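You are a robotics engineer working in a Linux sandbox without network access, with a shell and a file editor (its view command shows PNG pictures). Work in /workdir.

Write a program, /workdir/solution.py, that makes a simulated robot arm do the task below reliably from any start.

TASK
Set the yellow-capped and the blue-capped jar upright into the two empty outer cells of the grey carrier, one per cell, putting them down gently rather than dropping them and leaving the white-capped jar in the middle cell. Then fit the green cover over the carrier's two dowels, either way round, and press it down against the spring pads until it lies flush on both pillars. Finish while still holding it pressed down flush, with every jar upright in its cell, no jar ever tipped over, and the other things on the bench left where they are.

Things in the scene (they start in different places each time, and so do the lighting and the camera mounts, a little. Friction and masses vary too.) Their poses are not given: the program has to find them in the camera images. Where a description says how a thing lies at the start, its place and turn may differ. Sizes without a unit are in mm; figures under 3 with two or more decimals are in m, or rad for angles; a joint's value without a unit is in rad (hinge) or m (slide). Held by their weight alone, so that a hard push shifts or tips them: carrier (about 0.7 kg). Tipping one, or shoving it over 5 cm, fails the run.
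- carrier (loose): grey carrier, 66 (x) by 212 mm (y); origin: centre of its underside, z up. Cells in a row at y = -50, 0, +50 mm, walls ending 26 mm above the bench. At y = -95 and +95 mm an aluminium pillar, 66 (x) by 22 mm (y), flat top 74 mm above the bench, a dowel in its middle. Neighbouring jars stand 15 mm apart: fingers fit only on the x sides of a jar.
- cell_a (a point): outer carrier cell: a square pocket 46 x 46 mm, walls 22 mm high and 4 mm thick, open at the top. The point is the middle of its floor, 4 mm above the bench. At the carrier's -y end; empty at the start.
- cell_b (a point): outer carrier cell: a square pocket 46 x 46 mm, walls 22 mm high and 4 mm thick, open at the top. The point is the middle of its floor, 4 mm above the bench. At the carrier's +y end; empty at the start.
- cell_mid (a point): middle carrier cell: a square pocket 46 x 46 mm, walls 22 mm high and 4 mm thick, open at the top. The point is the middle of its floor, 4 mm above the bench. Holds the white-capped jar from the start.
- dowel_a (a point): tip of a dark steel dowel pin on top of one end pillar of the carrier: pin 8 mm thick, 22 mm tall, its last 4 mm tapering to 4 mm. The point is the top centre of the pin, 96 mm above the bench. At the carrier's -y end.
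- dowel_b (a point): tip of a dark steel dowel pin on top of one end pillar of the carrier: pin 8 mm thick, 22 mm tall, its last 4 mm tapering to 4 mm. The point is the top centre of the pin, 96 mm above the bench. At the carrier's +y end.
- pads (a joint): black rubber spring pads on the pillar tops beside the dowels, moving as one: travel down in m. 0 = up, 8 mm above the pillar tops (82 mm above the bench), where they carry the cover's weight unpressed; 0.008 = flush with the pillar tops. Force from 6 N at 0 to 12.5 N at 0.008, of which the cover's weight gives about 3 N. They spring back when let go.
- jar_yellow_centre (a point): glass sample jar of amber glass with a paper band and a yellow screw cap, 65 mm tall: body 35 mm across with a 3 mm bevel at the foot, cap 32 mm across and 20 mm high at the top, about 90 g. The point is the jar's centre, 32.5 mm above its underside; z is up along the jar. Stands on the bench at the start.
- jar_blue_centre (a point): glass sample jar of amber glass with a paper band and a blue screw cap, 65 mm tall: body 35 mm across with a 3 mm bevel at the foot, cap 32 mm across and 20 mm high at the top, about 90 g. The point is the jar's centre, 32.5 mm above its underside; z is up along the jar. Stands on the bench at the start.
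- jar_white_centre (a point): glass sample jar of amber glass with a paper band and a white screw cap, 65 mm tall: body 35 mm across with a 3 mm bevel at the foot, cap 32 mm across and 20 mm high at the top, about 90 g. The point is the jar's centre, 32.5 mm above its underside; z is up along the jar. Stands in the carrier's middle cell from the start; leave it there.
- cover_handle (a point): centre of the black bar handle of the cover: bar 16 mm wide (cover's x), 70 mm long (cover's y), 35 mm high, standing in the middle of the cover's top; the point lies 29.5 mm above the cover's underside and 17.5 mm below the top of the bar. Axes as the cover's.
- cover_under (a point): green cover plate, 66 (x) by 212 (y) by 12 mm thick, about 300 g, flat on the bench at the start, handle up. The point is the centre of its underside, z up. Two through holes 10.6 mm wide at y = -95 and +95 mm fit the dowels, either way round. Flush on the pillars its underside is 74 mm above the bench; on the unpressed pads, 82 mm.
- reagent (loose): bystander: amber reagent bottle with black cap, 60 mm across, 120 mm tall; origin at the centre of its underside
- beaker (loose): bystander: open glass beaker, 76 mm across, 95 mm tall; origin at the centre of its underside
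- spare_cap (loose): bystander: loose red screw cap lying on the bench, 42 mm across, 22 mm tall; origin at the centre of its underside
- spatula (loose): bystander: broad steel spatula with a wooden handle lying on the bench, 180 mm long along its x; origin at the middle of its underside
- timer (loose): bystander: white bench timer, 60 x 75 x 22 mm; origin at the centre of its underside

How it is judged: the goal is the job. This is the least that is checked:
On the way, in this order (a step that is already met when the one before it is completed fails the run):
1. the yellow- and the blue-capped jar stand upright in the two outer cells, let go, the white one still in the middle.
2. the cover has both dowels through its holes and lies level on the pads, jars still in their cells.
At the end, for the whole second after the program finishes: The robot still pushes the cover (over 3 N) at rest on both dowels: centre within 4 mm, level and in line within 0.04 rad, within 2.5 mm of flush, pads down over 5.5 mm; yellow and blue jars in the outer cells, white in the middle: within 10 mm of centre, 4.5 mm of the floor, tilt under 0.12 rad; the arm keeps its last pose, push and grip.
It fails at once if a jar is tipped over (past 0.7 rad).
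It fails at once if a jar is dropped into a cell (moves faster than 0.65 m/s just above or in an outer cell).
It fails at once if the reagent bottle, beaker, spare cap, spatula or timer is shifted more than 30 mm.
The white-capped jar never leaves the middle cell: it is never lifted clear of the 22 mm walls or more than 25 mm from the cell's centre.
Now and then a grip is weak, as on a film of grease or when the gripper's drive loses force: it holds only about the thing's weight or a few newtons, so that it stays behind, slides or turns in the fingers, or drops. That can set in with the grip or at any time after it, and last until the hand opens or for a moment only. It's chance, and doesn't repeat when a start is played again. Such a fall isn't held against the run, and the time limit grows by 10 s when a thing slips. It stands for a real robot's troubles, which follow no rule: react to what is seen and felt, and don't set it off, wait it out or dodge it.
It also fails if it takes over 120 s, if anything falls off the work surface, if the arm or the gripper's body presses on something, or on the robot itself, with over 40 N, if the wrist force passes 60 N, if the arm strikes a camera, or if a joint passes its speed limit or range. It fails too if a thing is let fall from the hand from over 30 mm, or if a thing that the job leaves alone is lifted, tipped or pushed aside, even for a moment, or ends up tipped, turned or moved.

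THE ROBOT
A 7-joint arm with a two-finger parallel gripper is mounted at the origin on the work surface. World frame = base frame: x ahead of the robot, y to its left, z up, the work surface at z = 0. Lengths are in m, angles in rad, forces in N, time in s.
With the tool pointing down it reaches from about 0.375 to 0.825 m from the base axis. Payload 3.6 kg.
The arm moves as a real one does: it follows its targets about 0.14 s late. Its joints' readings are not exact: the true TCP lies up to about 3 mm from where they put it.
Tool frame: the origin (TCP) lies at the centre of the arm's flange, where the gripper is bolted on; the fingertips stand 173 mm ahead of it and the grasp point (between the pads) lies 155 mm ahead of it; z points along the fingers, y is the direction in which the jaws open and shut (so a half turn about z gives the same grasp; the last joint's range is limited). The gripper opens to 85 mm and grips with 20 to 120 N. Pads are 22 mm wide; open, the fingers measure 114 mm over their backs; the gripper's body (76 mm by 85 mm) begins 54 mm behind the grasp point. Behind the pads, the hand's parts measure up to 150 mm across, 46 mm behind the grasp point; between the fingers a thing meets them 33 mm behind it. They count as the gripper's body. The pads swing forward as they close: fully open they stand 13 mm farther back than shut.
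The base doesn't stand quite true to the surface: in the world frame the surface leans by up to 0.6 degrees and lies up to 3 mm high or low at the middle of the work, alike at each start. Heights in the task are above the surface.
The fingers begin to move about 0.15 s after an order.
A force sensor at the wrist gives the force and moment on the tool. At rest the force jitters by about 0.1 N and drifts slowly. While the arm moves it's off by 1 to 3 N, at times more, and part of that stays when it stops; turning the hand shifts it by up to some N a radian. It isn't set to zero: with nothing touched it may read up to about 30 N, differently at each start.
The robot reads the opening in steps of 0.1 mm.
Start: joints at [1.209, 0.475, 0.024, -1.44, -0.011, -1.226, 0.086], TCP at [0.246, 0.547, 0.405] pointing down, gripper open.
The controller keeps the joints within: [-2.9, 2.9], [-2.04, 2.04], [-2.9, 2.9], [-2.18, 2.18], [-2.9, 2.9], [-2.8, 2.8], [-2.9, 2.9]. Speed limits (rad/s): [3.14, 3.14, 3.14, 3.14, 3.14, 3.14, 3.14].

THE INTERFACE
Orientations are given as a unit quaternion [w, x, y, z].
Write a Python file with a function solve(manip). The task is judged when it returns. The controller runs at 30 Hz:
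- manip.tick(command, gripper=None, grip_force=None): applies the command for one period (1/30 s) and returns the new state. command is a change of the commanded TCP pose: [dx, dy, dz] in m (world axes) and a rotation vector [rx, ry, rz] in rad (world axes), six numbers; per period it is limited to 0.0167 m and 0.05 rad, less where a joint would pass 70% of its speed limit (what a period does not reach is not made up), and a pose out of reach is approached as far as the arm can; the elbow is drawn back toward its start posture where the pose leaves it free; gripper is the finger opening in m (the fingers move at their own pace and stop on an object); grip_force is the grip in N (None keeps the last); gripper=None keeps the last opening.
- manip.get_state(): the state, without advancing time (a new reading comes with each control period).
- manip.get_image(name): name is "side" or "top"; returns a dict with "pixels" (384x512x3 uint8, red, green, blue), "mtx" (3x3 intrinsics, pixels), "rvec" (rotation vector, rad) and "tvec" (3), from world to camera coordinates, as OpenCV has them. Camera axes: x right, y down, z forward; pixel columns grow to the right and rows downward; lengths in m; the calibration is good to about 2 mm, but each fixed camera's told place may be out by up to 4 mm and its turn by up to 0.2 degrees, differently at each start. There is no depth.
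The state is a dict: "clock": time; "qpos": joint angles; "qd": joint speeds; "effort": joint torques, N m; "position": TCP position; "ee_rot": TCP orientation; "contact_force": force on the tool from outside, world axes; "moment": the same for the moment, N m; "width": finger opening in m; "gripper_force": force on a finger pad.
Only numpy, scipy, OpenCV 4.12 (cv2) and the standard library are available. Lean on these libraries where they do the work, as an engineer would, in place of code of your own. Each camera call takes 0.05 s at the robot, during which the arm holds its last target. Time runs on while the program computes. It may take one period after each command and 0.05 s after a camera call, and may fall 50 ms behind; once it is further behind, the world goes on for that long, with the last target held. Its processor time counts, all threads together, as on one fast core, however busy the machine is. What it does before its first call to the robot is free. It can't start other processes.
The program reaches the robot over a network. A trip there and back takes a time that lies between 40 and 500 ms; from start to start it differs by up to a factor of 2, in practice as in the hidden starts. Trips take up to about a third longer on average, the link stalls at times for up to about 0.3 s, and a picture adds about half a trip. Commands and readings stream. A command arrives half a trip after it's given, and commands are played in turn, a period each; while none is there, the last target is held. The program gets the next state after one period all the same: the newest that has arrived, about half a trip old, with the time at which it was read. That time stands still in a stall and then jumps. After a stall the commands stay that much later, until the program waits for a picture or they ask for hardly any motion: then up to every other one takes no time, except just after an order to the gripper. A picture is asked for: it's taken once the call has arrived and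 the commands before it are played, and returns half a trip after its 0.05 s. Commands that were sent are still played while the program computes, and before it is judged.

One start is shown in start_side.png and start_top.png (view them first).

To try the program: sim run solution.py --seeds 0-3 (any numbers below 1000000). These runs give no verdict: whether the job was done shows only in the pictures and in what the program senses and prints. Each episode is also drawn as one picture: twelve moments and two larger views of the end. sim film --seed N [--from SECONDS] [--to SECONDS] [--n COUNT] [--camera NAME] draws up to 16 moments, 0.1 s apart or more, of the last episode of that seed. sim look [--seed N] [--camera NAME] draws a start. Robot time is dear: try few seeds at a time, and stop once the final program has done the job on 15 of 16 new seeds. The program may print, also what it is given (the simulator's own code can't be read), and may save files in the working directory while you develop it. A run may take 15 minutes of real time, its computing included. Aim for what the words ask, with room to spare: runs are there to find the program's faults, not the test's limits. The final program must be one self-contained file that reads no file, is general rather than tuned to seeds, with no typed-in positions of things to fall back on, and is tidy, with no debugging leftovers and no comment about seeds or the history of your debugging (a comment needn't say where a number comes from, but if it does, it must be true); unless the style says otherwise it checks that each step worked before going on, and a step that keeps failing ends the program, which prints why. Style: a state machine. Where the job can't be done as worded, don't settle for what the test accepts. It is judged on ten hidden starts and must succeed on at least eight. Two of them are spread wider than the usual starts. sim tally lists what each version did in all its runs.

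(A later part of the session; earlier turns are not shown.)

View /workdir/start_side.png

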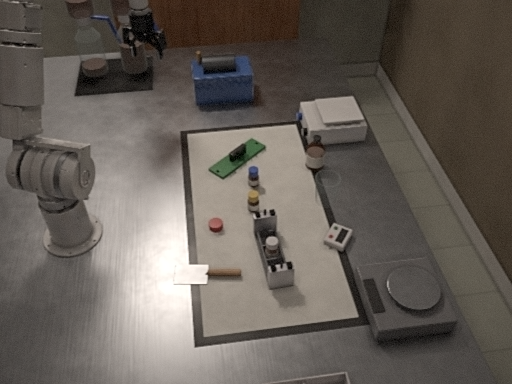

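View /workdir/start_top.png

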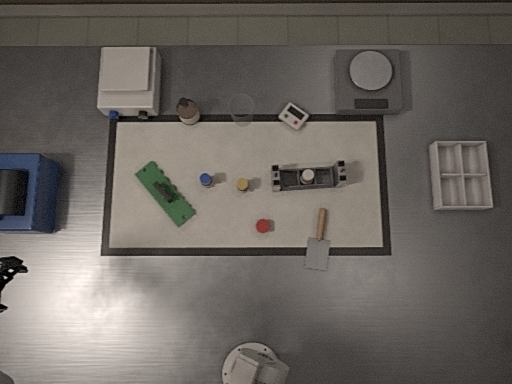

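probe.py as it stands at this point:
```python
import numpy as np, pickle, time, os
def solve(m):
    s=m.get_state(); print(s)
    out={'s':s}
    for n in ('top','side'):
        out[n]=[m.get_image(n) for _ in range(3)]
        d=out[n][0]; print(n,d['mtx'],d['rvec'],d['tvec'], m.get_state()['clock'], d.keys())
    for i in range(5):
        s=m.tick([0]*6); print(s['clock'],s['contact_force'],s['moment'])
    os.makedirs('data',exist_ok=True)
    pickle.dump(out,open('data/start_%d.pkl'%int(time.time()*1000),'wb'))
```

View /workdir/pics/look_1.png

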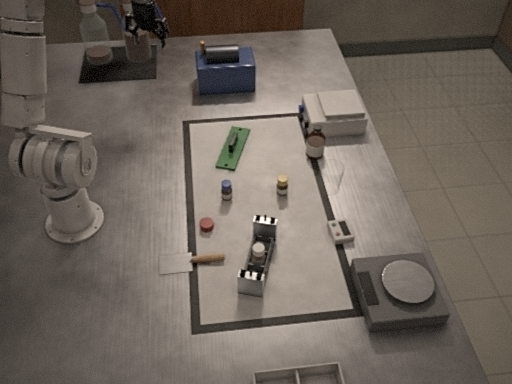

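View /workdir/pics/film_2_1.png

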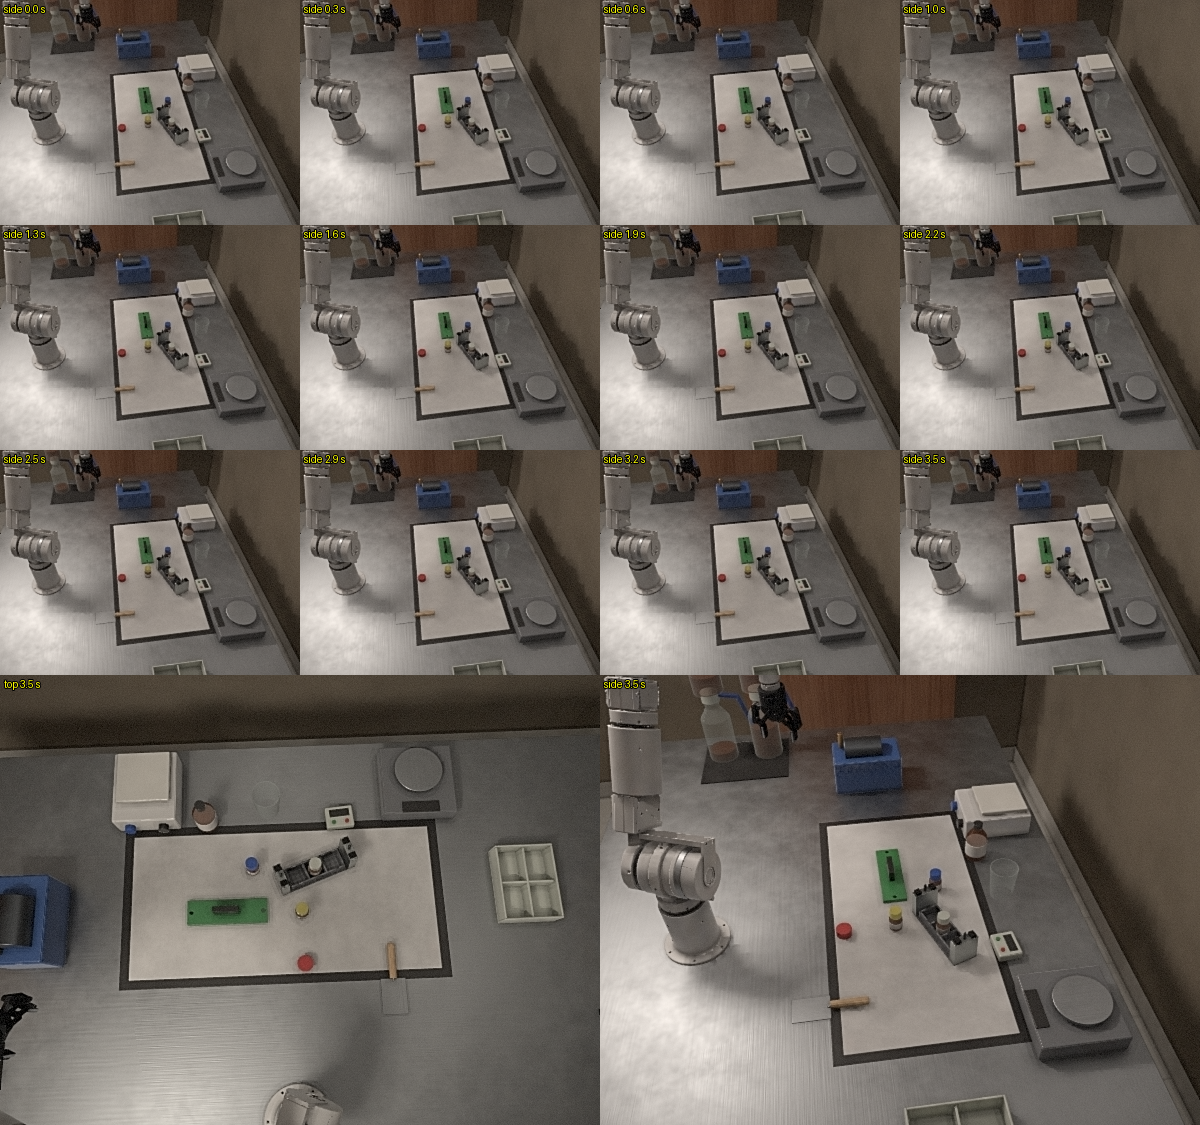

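```bash
cd /workdir; cat > probe.py <<'E'
import numpy as np, pickle, time, os
def solve(m):
    out={'s':m.get_state()}
    for n in ('top','side'):
        out[n]=[m.get_image(n) for _ in range(2)]
    print(m.get_state()['clock'])
    pickle.dump(out,open('data/start_%d.pkl'%int(time.time()*1000),'wb'))
E
sim run probe.py --seeds 2-5 | grep -A1 print; sim run probe.py --seeds 6-9 | grep -A1 print
cat > zoom.py <<'E'
import pickle,glob,cv2,numpy as np
fs=sorted(glob.glob('data/start_*'))
T=[];S=[]
for f in fs:
    d=pickle.load(open(f,'rb'))
    T.append(d['top'][0]['pixels'][70:290,80:420]); S.append(d['side'][0]['pixels'][90:350,150:400])
    c=d['top'][0]; R=cv2.Rodrigues(c['rvec'])[0]; print(-R.T@c['tvec'],end=' ')
    c=d['side'][0]; R=cv2.Rodrigues(c['rvec'])[0]; print(-R.T@c['tvec'])
cv2.imwrite('pics/a.png',cv2.resize(np.vstack([np.hstack(T[i:i+3]) for i in (0,3,6)]),None,fx=1.6,fy=1.6,interpolation=cv2.INTER_CUBIC)[...,::-1])
d=pickle.load(open(fs[0],'rb'))
a=np.mean([x['pixels'] for x in d['top']],0)[145:235,125:355]; b=np.mean([x['pixels'] for x in d['side']],0)[130:300,150:380]
cv2.imwrite('pics/b.png',cv2.resize(np.vstack([a,b]).astype(np.uint8),None,fx=6,fy=6,interpolation=cv2.INTER_CUBIC)[...,::-1])
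E
python3 zoom.py
```

View /workdir/pics/a.png

View /workdir/pics/b.png

```text
  printed:
    1.025
--
  printed:
    1.25
--
  printed:
    1.7417
--
  printed:
    1.1083
  printed:
    1.45
--
  printed:
    1.2083
--
  printed:
    1.55
--
  printed:
    1.2
[ 0.26619157 -0.0071733   1.22082506] [ 0.40750404 -1.06211048  1.14588215]
[ 0.28115421 -0.01717611  1.19821252] [ 0.40794957 -1.07676286  1.13182217]
[0.27587689 0.01076292 1.22372338] [ 0.4032902  -1.05923619  1.16727535]
[ 0.28914359 -0.00614854  1.22515318] [ 0.38753972 -1.05482826  1.13145777]
[ 0.26685081 -0.01995051  1.22519077] [ 0.42327461 -1.08844574  1.16053659]
[0.27507949 0.0052512  1.21204383] [ 0.39164297 -1.06518964  1.15029177]
[ 0.3031337  -0.02123731  1.21315238] [ 0.40895836 -1.07798199  1.1435158 ]
[ 0.27426426 -0.00830214  1.22451564] [ 0.4215064  -1.06068343  1.15498451]
[ 0.26343987 -0.01567813  1.20440095] [ 0.39005771 -1.08197865  1.15113622]
[0.297132   0.00284936 1.21484617] [ 0.42321589 -1.07369963  1.16895244]
```

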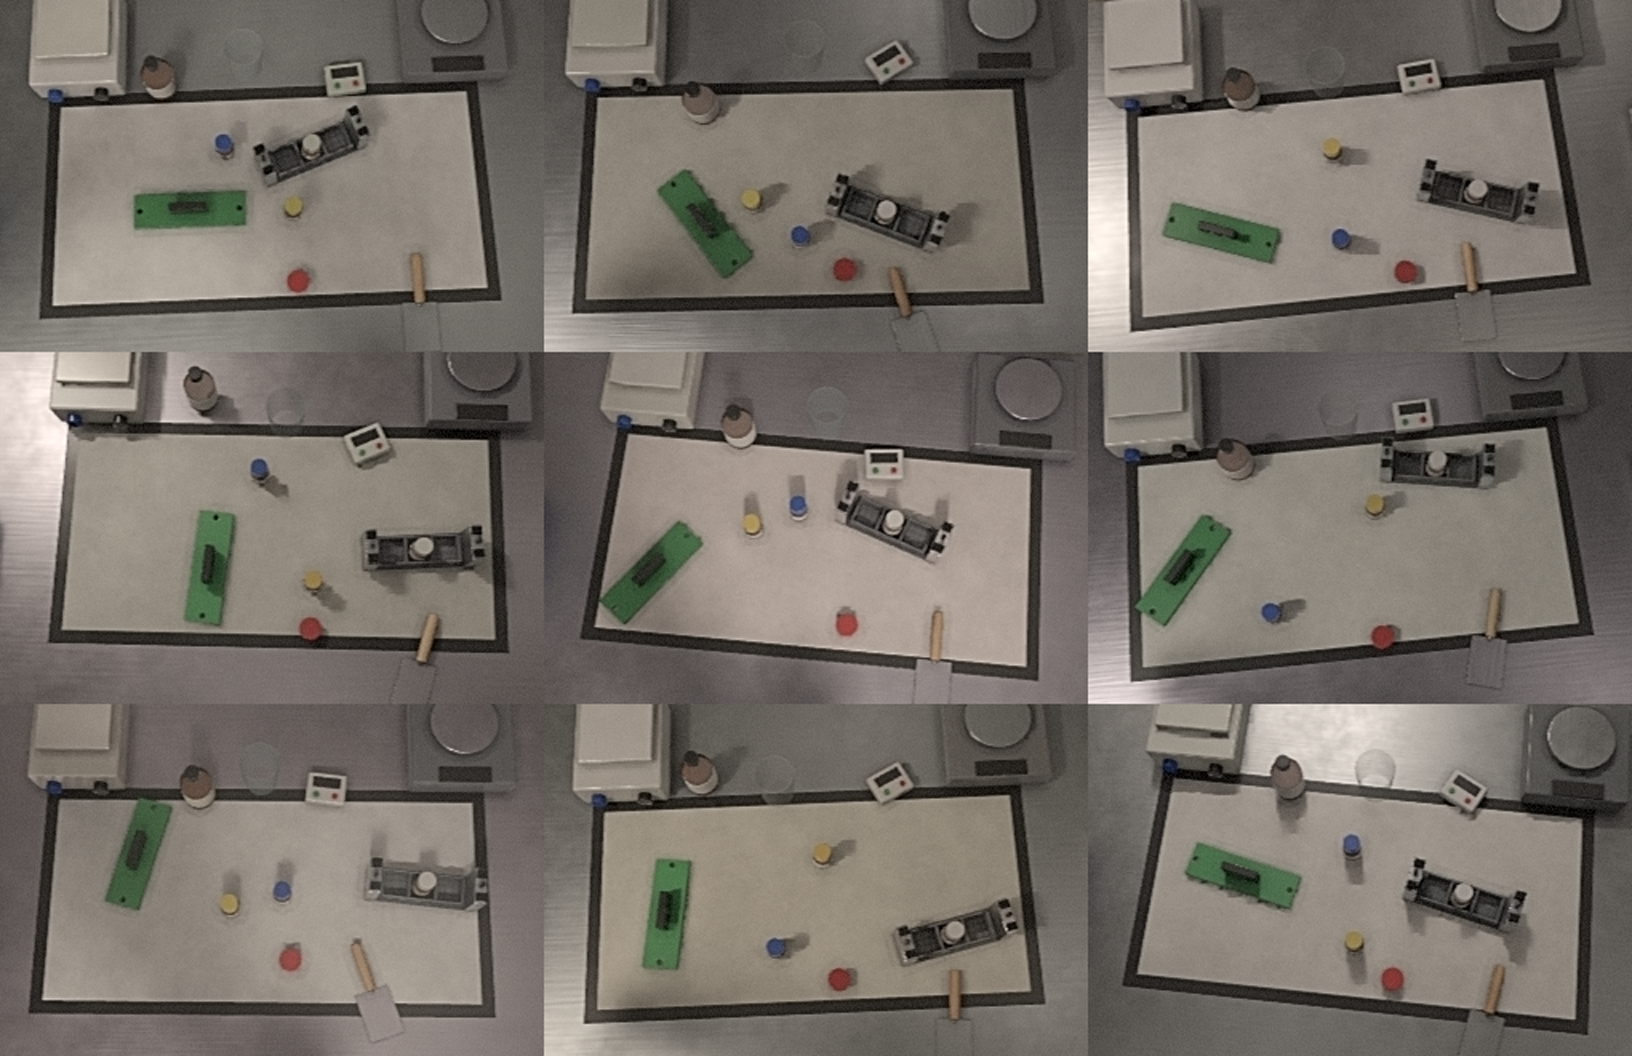

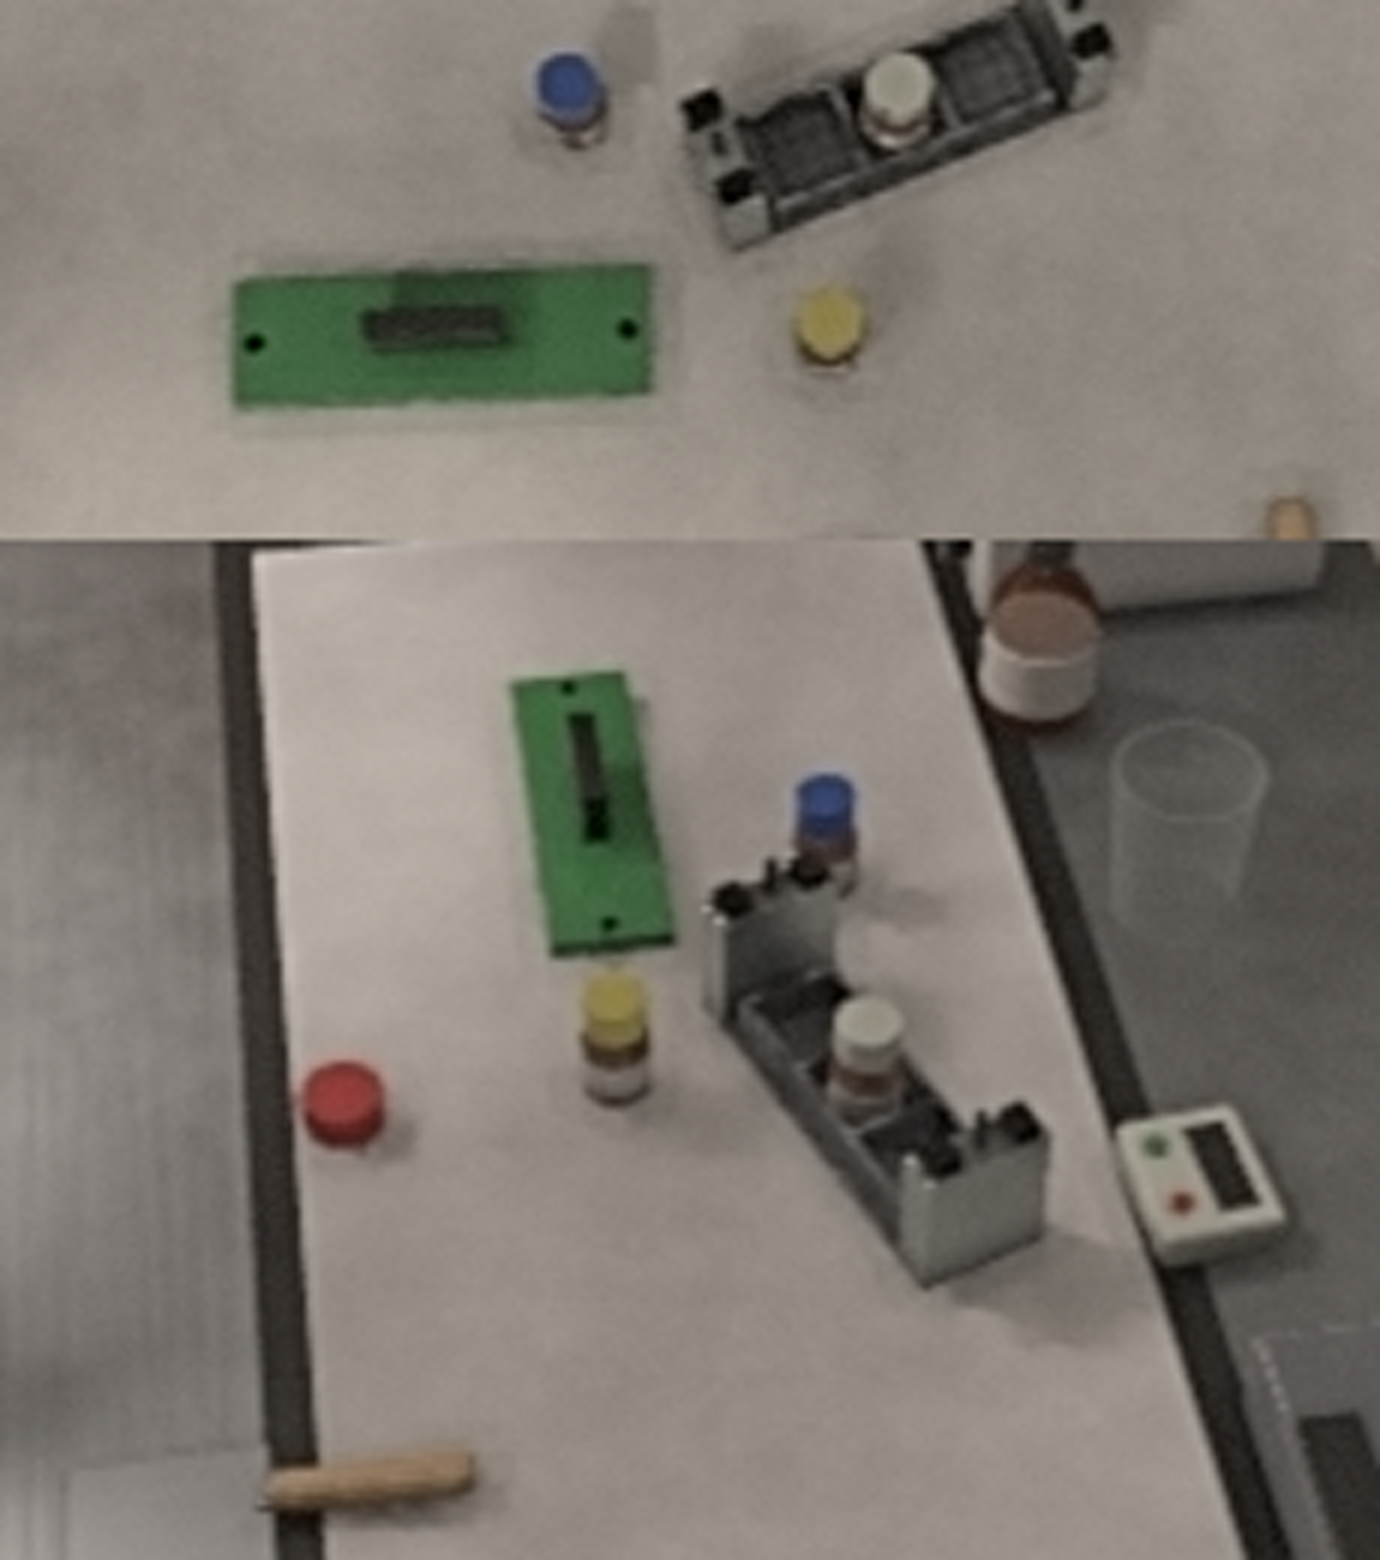

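```bash
cd /workdir; cat > vis.py <<'E'
import cv2
import numpy as np
from scipy.spatial.transform import Rotation as Rot

class View:
    def __init__(s, shots):
        s.img = np.mean([d['pixels'] for d in shots], 0).astype(np.float32)
        d = shots[0]
        s.K = np.array(d['mtx'], float); s.R = cv2.Rodrigues(np.array(d['rvec'], float))[0]; s.t = np.array(d['tvec'], float).ravel()
    @property
    def eye(s): return -s.R.T @ s.t
    def project(s, p):
        q = (np.asarray(p) @ s.R.T + s.t) @ s.K.T
        return q[..., :2] / q[..., 2:]
    def plan(s, z, x0=0.25, y0=-0.6, step=0.002, n=(330, 600)):
        H = s.K @ np.column_stack([s.R[:, 1]*step, s.R[:, 0]*step, s.R @ [x0, y0, z] + s.t])
        return cv2.warpPerspective(s.img, H, n[::-1], flags=cv2.INTER_LINEAR | cv2.WARP_INVERSE_MAP, borderMode=cv2.BORDER_REPLICATE)
E
cat > t1.py <<'E'
from vis import *
import pickle,glob,time
acc=[]
for f in sorted(glob.glob('data/start_*')):
    d=pickle.load(open(f,'rb')); V=[View(d['top']),View(d['side'])]
    D=[]
    for v in V:
        g=v.plan(0.080).max(2); g=g/np.median(g[80:220,150:450])
        g=cv2.GaussianBlur(g,(0,0),1.5)
        D.append(cv2.erode(g,np.ones((3,3))))
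    best=(9,)
    for yaw in np.radians(np.arange(-90,90,2)):
        c,s=np.cos(yaw),np.sin(yaw); tot=0
        for g in D:
            P=[np.roll(g,(-int(round((c*a-s*b)/.002)),-int(round((s*a+c*b)/.002))),(0,1)) for a in(-.022,.022) for b in(-.095,.095)]
            tot=tot+np.max(P,0)
        tot=tot-sum(cv2.GaussianBlur(v.plan(.069).min(2),(0,0),3) for v in V)/300
        i=np.unravel_index(tot.argmin(),tot.shape)
        if tot[i]<best[0]: best=(tot[i],.25+i[0]*.002,-.6+i[1]*.002,yaw)
    print(np.round(best,3))
    _,x,y,yaw=best; c,s=np.cos(yaw),np.sin(yaw)
    a,b=np.meshgrid(np.arange(-60,60,.25)/1e3,np.arange(-130,130,.25)/1e3,indexing='ij')
    P=np.stack([x+c*a-s*b,y+s*a+c*b,a*0+.082],-1)
    uv=V[0].project(P).astype(np.float32)
    acc.append(cv2.remap(V[0].img,uv[...,0],uv[...,1],cv2.INTER_CUBIC))
cv2.imwrite('pics/a.png',np.vstack([np.mean(acc,0),acc[0],acc[6]])[...,::-1]*1.4)
E
python3 t1.py
```

View /workdir/pics/a.png

```text
[-0.277  0.624 -0.066  0.384]
[-0.337  0.492 -0.128 -0.384]
[-0.538  0.522 -0.212 -0.314]
[-0.47   0.514 -0.25   0.035]
[-0.516  0.59  -0.118 -0.314]
[-0.544  0.674 -0.156 -0.175]
[-0.363  0.568 -0.28  -0.105]
[-0.203  0.25   0.248 -1.571]
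[-0.487  0.55  -0.158 -0.209]
[-0.401  0.55  -0.164  0.244]
[ WARN:0@54.328] global loadsave.cpp:1063 imwrite_ Unsupported depth image for selected encoder is fallbacked to CV_8U.
```

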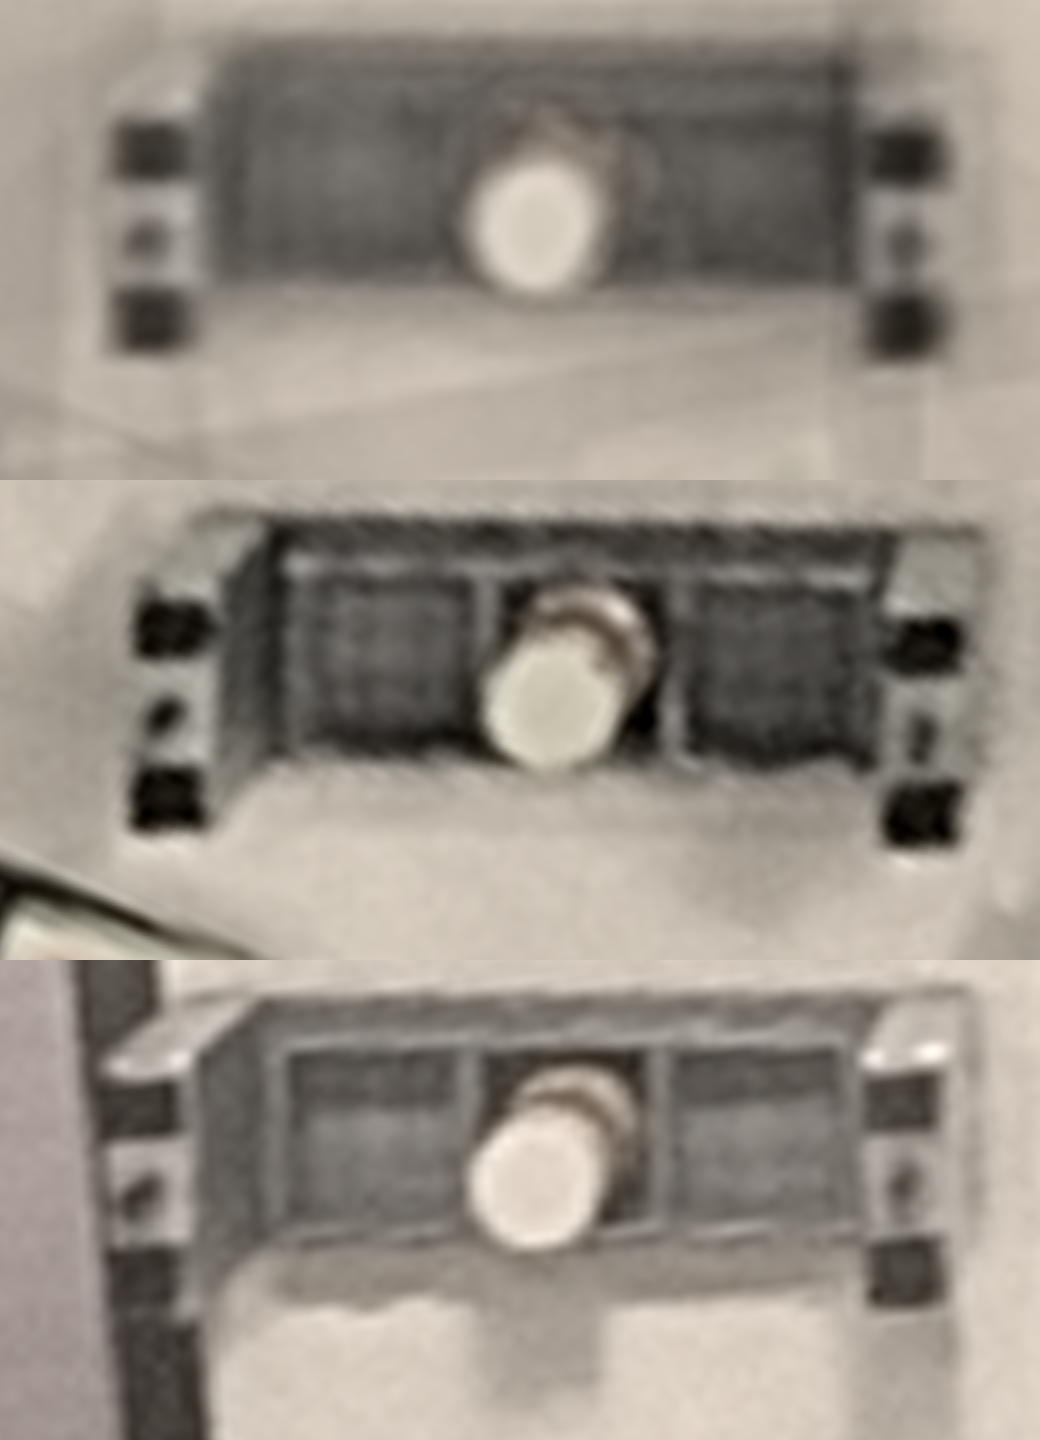

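```bash
cd /workdir; cat > vis.py <<'E'
import cv2
import numpy as np
from scipy import ndimage
from scipy.spatial.transform import Rotation as Rot

MM = 1e-3

def rz(a):
    return Rot.from_rotvec([0, 0, a]).as_matrix()

class View:
    GRID0, GRID_STEP, GRID_N = np.array([0.25, -0.6]), 2 * MM, (320, 600)
    def __init__(s, shots):
        s.img = np.mean([d['pixels'] for d in shots], 0).astype(np.float32)
        d = shots[0]
        s.K = np.array(d['mtx'], float); s.R = cv2.Rodrigues(np.array(d['rvec'], float))[0]; s.t = np.array(d['tvec'], float).ravel()
    @property
    def eye(s): return -s.R.T @ s.t
    def project(s, p):
        q = (np.asarray(p) @ s.R.T + s.t) @ s.K.T
        return q[..., :2] / q[..., 2:]
    def plan(s, z):
        H = s.K @ np.column_stack([s.R[:, 1]*s.GRID_STEP, s.R[:, 0]*s.GRID_STEP, s.R @ [*s.GRID0, z] + s.t])
        return cv2.warpPerspective(s.img, H, s.GRID_N[::-1], flags=cv2.INTER_LINEAR | cv2.WARP_INVERSE_MAP, borderMode=cv2.BORDER_REPLICATE)

def cell_xy(ij): return View.GRID0 + View.GRID_STEP * np.asarray(ij, float)
RADIUS = np.linalg.norm(cell_xy(np.indices(View.GRID_N).transpose(1,2,0)),axis=2)
IN_REACH = (RADIUS > .33) & (RADIUS < .84)

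def tint(img, colour):
    r, g, b = np.moveaxis(img, -1, 0)
    d = {'green': g - np.maximum(r, b), 'blue': b - np.maximum(r, g), 'yellow': np.minimum(r, g) - b - np.abs(r - g)}[colour]
    return d / (img.max(-1) + 20)

def prism(name, outline, z0, z1, smooth=False):
    n = len(outline)
    lo = np.column_stack([outline, np.full(n, z0)]) * MM
    hi = np.column_stack([outline, np.full(n, z1)]) * MM
    faces = []
    for i in range(n if z1 > z0 else 0):
        j = (i + 1) % n
        e = lo[j] - lo[i]
        faces.append((np.array([lo[i], lo[j], hi[j], hi[i]]), np.array([e[1], -e[0], 0]), (name, 0 if smooth else i)))
    return faces + [(hi, np.array([0, 0, 1.]), (name, 'top'))]

def box(name, x, y, sx, sy, z0, z1):
    return prism(name, np.array([[-1,-1],[1,-1],[1,1],[-1,1]]) * [sx/2, sy/2] + [x, y], z0, z1)

def cylinder(name, x, y, d, z0, z1, n=16):
    a = np.arange(n) * 2*np.pi/n
    return prism(name, np.column_stack([x + d/2*np.cos(a), y + d/2*np.sin(a)]), z0, z1, True)

def jar_model():
    return [[cylinder('label',0,0,35,0,30)],[cylinder('glass',0,0,35,30,45)],[cylinder('cap',0,0,32,45,65)]]
def cover_model():
    return [[box('plate',0,0,66,212,0,12)],[cylinder('hole',0,y,10.6,12,12) for y in (-95,95)],[box('handle',0,0,16,70,12,47)]]
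def carrier_model(px=21,sx=14,sy=18):
    walls=[box('wall',x,0,4,154,4,26) for x in(-25,25)]+[box('wall',0,y,46,4,4,26) for y in(-75,-25,25,75)]
    ends=(-95,95)
    return [[box('base',0,0,66,168,0,4)],walls+[cylinder('label',0,0,35,4,34)],[cylinder('glass',0,0,35,34,49)],[cylinder('cap',0,0,32,49,69)],
        [box(f'pillar{y}',0,y,66,22,0,74) for y in ends],
        [box('pad',x,y,sx,sy,74,82) for x in(-px,px) for y in ends]+[cylinder('dowel',0,y,7.5,74,95,8) for y in ends]]

def rot_of(pose):
    return rz(pose[3]) @ Rot.from_rotvec([pose[4], pose[5], 0]).as_matrix()

class Match:
    SS = 4
    def __init__(s, view, model, pose, margin=9):
        s.view = view
        eye = rot_of(pose).T @ (view.eye - pose[:3])
        faces = []
        for layer in model:
            for part in sorted(layer, key=lambda p: -np.linalg.norm(p[-1][0].mean(0) - eye)):
                faces += [f for f in part if f[1] @ (eye - f[0][0]) > 0]
        s.names = [None] + list(dict.fromkeys(f[2] for f in faces))
        s.labels = [s.names.index(f[2]) for f in faces]
        s.points = np.vstack([f[0] for f in faces])
        s.cuts = np.cumsum([0] + [len(f[0]) for f in faces])
        uv = view.project(s.points @ rot_of(pose).T + pose[:3])
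        s.lo = np.clip(uv.min(0).astype(int) - margin, 0, [500, 372])
        hi = np.clip(uv.max(0).astype(int) + margin + 1, s.lo + 8, [512, 384])
        s.img = view.img[s.lo[1]:hi[1], s.lo[0]:hi[0]]
        s.h, s.w = s.img.shape[:2]
        s.cell = np.kron(np.arange(s.h*s.w).reshape(s.h, s.w), np.ones((s.SS, s.SS), int)) * len(s.names)
    def shares(s, pose):
        uv = s.view.project(s.points @ rot_of(pose).T + pose[:3])
        uv = np.round((((uv - s.lo + .5) * s.SS) - .5) * 16).astype(np.int32)
        lab = np.zeros(s.cell.shape, np.uint8)
        for a, b, l in zip(s.cuts, s.cuts[1:], s.labels):
            cv2.fillConvexPoly(lab, uv[a:b], l, cv2.LINE_8, 4)
        c = np.bincount((s.cell + lab).ravel(), minlength=s.h*s.w*len(s.names)).astype(np.float32)
        return cv2.GaussianBlur(c.reshape(s.h, s.w, -1) / s.SS**2, (3, 3), .55)
    def learn(s, pose):
        c = s.shares(pose)
        outside = (c[..., 0] > .99).astype(np.float32)
        s.back = cv2.GaussianBlur(s.img * outside[..., None], (0, 0), 1.2) / (cv2.GaussianBlur(outside, (0, 0), 1.2)[..., None] + 1e-9)
        s.use = cv2.dilate((c[..., 0] < .9).astype(np.uint8), np.ones((3, 3))) > 0
        A = c[s.use][:, 1:]; b = (s.img - c[..., :1] * s.back)[s.use]
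        w = np.ones(len(A), np.float32)
        for _ in range(2):
            Aw = A * w[:, None]
            s.colours = np.linalg.solve(Aw.T @ A + .01 * np.eye(A.shape[1]), Aw.T @ b).astype(np.float32)
            e = np.linalg.norm(A @ s.colours - b, axis=1)
            w = 1 / (1 + (e / 30) ** 2)
        s.weight = np.sqrt(w)[:, None]
        s.cost = np.mean(np.log1p((e/30)**2))
    def paint(s, pose):
        c = s.shares(pose)
        return c[..., 1:] @ s.colours + c[..., :1] * s.back
    def residual(s, pose):
        return ((s.paint(pose) - s.img)[s.use] * s.weight).ravel()

STEP = np.array([1e-3, 1e-3, 1e-3, .012, .015, .04])
def fit(views, model, pose, free, rounds=10):
    pose = np.array(pose, float)
    ms = [Match(v, model, pose) for v in views]
    res = lambda p: np.concatenate([m.residual(p) for m in ms])
    for k in range(rounds):
        for m in ms: m.learn(pose)
        D = np.diag(STEP)[free]
        J = np.column_stack([(res(pose + d) - res(pose - d)) / 2 for d in D])
        move = np.linalg.lstsq(J, -res(pose), rcond=None)[0]
        pose += np.clip(1.5*move, -3, 3) @ D
        if np.abs(move).max() < .04: break
    return pose, ms, k

def shifted(img, d):
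    i, j = np.round(np.asarray(d) / View.GRID_STEP).astype(int)
    return np.roll(img, (-i, -j), (0, 1))

def spot_carrier(view, yaws=np.radians(np.arange(-90, 90, 2)), where=IN_REACH):
    light = lambda z, blur: np.log(cv2.GaussianBlur(view.plan(z).mean(2), (0, 0), blur) + 20)
    pad, top, cap, cell = light(.081, 1), light(.076,.7), light(.067, 3), light(.02, 4)
    ij = np.argwhere(where & (cap > cv2.blur(cap, (35, 35)) + .05))
    def at(img, yaw, x, y):
        d = np.round(rz(yaw)[:2,:2] @ [x, y] * MM / View.GRID_STEP).astype(int)
        return img.take((ij + d) @ [img.shape[1], 1], mode='clip')
    best = (-9,)
    for yaw in yaws:
        terms = [at(top, yaw, x*9, y) - at(pad, yaw, x*21, y) for x in (-1, 1) for y in (-95, 95)]
        terms += [at(cap, yaw, 0, 0) - at(cell, yaw, 0, y) for y in (-50, 50)]
        sc = np.min(terms, 0) + .3*np.mean(terms, 0)
        best = max(best, (sc.max(), *cell_xy(ij[sc.argmax()]), yaw))
    return best

def spot_cover(view):
    mask = (tint(view.plan(.012), 'green') > .12) 
    mask = cv2.morphologyEx(mask.astype(np.uint8), cv2.MORPH_OPEN, np.ones((3,3)))
    n, lab, st, _ = cv2.connectedComponentsWithStats(mask)
    k = 1 + st[1:, 4].argmax()
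    c, (a, b), ang = cv2.minAreaRect(np.argwhere(lab == k).astype(np.float32))
    yaw = np.radians(ang) + (np.pi/2 if a > b else 0)
    return (*cell_xy(c), (yaw + np.pi/2) % np.pi - np.pi/2, min(a,b)*2, max(a,b)*2)

def cap_map(view, colour, z=.06):
    t = np.clip(tint(view.plan(z), colour), 0, .35)
    return cv2.GaussianBlur(t, (0,0), 4) - cv2.GaussianBlur(t, (0,0), 14)

def spot_jar(views, colour):
    maps = [cap_map(v, colour) for v in views]
    sc = np.minimum(maps[0], cv2.dilate(maps[1], np.ones((9,9)))) * IN_REACH
    ij = np.unravel_index(sc.argmax(), sc.shape)
    s2=sc.copy(); cv2.circle(s2,ij[::-1],20,0,-1)
    return cell_xy(ij), sc.max(), s2.max()
E
cat > t2.py <<'E'
from vis import *
import pickle,glob,time
np.set_printoptions(precision=1,suppress=True,linewidth=150)
tiles=[]
def tile(m,p):
    o=np.zeros((100,200,3),np.float32); a=np.hstack([m.img,np.where(m.use[...,None],m.paint(p),m.img)])[:100,:200]; o[:a.shape[0],:a.shape[1]]=a; return o
for f in sorted(glob.glob('data/start_*')):
    d=pickle.load(open(f,'rb')); V=[View(d['top']),View(d['side'])]
    t=time.time(); c=spot_carrier(V[0]); cv=spot_cover(V[0]); J=[spot_jar(V,k) for k in('yellow','blue')]
    print('car %.2f'%c[0],'cov',np.array(cv[3:]),'jars',[(round(float(j[1]),2),round(float(j[2]),2)) for j in J],'t %.2f'%(time.time()-t)); row=[]
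    for nm,model,p,fr in [('car',carrier_model(),[c[1],c[2],0,c[3],0,0],[0,1,3]),('cov',cover_model(),[cv[0],cv[1],0,cv[2],0,0],[0,1,3])]+[('jar',jar_model(),[*j[0],0,0,0,0],[0,1]) for j in J]:
        t=time.time(); R=[fit([v],model,p,fr,20) for v in V]
        print('  ',nm,R[0][0][[0,1,3]]*1e3,'side-top',(R[1][0]-R[0][0])[[0,1,3]]*1e3,R[0][2],R[1][2],'cost %.2f %.2f t %.2f'%(R[0][1][0].cost,R[1][1][0].cost,time.time()-t))
        if nm!='jar': row+=[tile(r[1][0],r[0]) for r in R]
    tiles.append(np.hstack(row))
cv2.imwrite('pics/a.png',cv2.resize(np.clip(np.vstack(tiles[:7])*1.3,0,255).astype(np.uint8),None,fx=2.4,fy=2.4,interpolation=cv2.INTER_CUBIC)[...,::-1])
E
OMP_NUM_THREADS=1 python3 t2.py
```

View /workdir/pics/a.png

```text
car 0.97 cov [ 66. 208.] jars [(0.15, 0.03), (0.19, 0.08)] t 0.85
   car [622.2 -60.2 361.7] side-top [  3.5 -11.3  -1. ] 5 19 cost 0.32 0.39 t 0.85
   cov [516.5 173.8  -2.7] side-top [  3.7 -11.9  -5.2] 4 9 cost 0.16 0.24 t 0.18
   jar [506. -22.   0.] side-top [ 4.  -9.7  0. ] 0 16 cost 0.13 0.26 t 0.09
   jar [629.7 103.1   0. ] side-top [ 9.4 11.8  0. ] 4 19 cost 0.20 0.42 t 0.13
car 1.04 cov [ 66.1 210.9] jars [(0.13, 0.02), (0.16, 0.1)] t 1.08
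   car [ 495.  -123.4 -387.9] side-top [-4.2 -1.  -0. ] 17 11 cost 0.40 0.40 t 0.91
   cov [ 489.5  211.2 -920.2] side-top [-6.8 -4.7 -1. ] 15 19 cost 0.22 0.37 t 0.53
   jar [522.  118.8   0. ] side-top [-4.4 -2.3  0. ] 9 8 cost 0.20 0.28 t 0.09
   jar [454.6  31.5   0. ] side-top [-5.1 -1.2  0. ] 13 9 cost 0.19 0.33 t 0.13
car 1.17 cov [ 64.1 209.6] jars [(0.06, 0.02), (0.09, 0.05)] t 1.53
   car [ 522.1 -211.6 -325.2] side-top [-0.5  2.3  1.9] 5 12 cost 0.30 0.53 t 0.57
   cov [ 497.9  271.5 -347.8] side-top [-1.5  1.5 -0.6] 5 17 cost 0.21 0.22 t 0.20
   jar [626.9  47.5   0. ] side-top [0.9 3.4 0. ] 19 8 cost 0.28 0.35 t 0.11
   jar [457.2  46.7   0. ] side-top [-2.3 -8.7  0. ] 17 5 cost 0.22 0.57 t 0.09
car 0.96 cov [ 67.1 211.7] jars [(0.08, 0.02), (0.13, 0.05)] t 1.14
   car [ 513.8 -244.4   69.5] side-top [ 0.1 -0.9 -2.4] 5 8 cost 0.35 0.41 t 0.29
   cov [ 475.4  149.2 1478.4] side-top [ 1.  -4.9 -9.6] 4 11 cost 0.31 0.44 t 0.11
   jar [447.8 -45.4   0. ] side-top [ 1.1 -2.7  0. ] 4 5 cost 0.20 0.34 t 0.03
   jar [656.2  58.9   0. ] side-top [ 0.5 -6.8  0. ] 16 8 cost 0.33 0.39 t 0.07
car 0.85 cov [ 65.4 208.5] jars [(0.1, 0.02), (0.17, 0.1)] t 0.94
   car [ 589.6 -117.6 -333.7] side-top [ 0.7 -0.  -2.9] 7 6 cost 0.49 0.38 t 0.44
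   cov [461.5 330.  929.1] side-top [-2.2 -1.5 -4.1] 11 5 cost 0.22 0.34 t 0.30
   jar [557.1 143.8   0. ] side-top [2.5 3.5 0. ] 5 11 cost 0.22 0.42 t 0.10
   jar [599.4  62.4   0. ] side-top [ 3.9 -0.1  0. ] 2 7 cost 0.33 0.66 t 0.07
car 1.02 cov [ 71.9 215.9] jars [(0.1, 0.01), (0.17, 0.13)] t 1.42
   car [ 673.3 -153.3 -171.9] side-top [2.  1.6 0.3] 7 7 cost 0.34 0.45 t 0.43
   cov [524.2 340.1 893. ] side-top [-0.8  1.4  1.8] 5 19 cost 0.22 0.37 t 0.28
   jar [601.3 -28.6   0. ] side-top [1.  2.8 0. ] 4 7 cost 0.15 0.35 t 0.03
   jar [420.4 175.3   0. ] side-top [-0.3 -0.9  0. ] 4 5 cost 0.23 0.48 t 0.03
car 0.66 cov [ 64.7 213.6] jars [(0.11, 0.02), (0.14, 0.1)] t 0.65
   car [ 565.9 -278.9  -98.1] side-top [ 2.7  2.3 -0.4] 6 8 cost 0.29 0.48 t 0.24
   cov [ 626.9  259.6 1312.7] side-top [ 6.9 -0.6 -3.7] 4 8 cost 0.10 0.25 t 0.13
   jar [522.2  80.2   0. ] side-top [5.7 1.4 0. ] 3 7 cost 0.15 0.36 t 0.05
   jar [548.  -16.2   0. ] side-top [4.4 1.1 0. ] 1 8 cost 0.14 0.46 t 0.06
car 1.12 cov [ 67.5 210.3] jars [(0.06, 0.03), (0.09, 0.07)] t 0.84
   car [ 465.2 -240.6  221.5] side-top [-8.6  1.2  2.6] 6 13 cost 0.32 0.27 t 0.54
   cov [ 532.   296.2 1454.4] side-top [-10.7   0.5   2.7] 4 7 cost 0.25 0.26 t 0.10
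   jar [621.9  -4.9   0. ] side-top [-5.9  2.5  0. ] 7 4 cost 0.24 0.24 t 0.03
   jar [450.4  86.1   0. ] side-top [-10.8   2.1   0. ] 10 12 cost 0.25 0.32 t 0.06
car 1.04 cov [ 68.5 210.4] jars [(0.12, 0.02), (0.16, 0.06)] t 0.94
   car [ 551.  -159.6 -214.4] side-top [-1.6  3.5 -1.8] 7 5 cost 0.45 0.45 t 0.23
   cov [ 552.3  254.9 -220.8] side-top [-1.9  1.5 -1.7] 6 4 cost 0.32 0.27 t 0.08
   jar [441.6  29.4   0. ] side-top [-0.2  3.2  0. ] 17 8 cost 0.14 0.41 t 0.07
   jar [621.7  54.1   0. ] side-top [-1.7 -0.8  0. ] 3 6 cost 0.29 0.42 t 0.06
car 0.87 cov [ 69.4 211.6] jars [(0.13, 0.02), (0.14, 0.06)] t 1.00
   car [ 549.8 -161.6  231.7] side-top [-1.5 -6.  -0.7] 17 9 cost 0.42 0.29 t 0.49
   cov [ 476.5  272.6 1060.7] side-top [ -1.7 -11.2   3.3] 19 7 cost 0.21 0.16 t 0.28
   jar [429.7 -40.6   0. ] side-top [-0.  -4.6  0. ] 7 3 cost 0.15 0.29 t 0.03
   jar [533.3  72.3   0. ] side-top [ -0.5 -10.4   0. ] 14 14 cost 0.22 0.34 t 0.08
```

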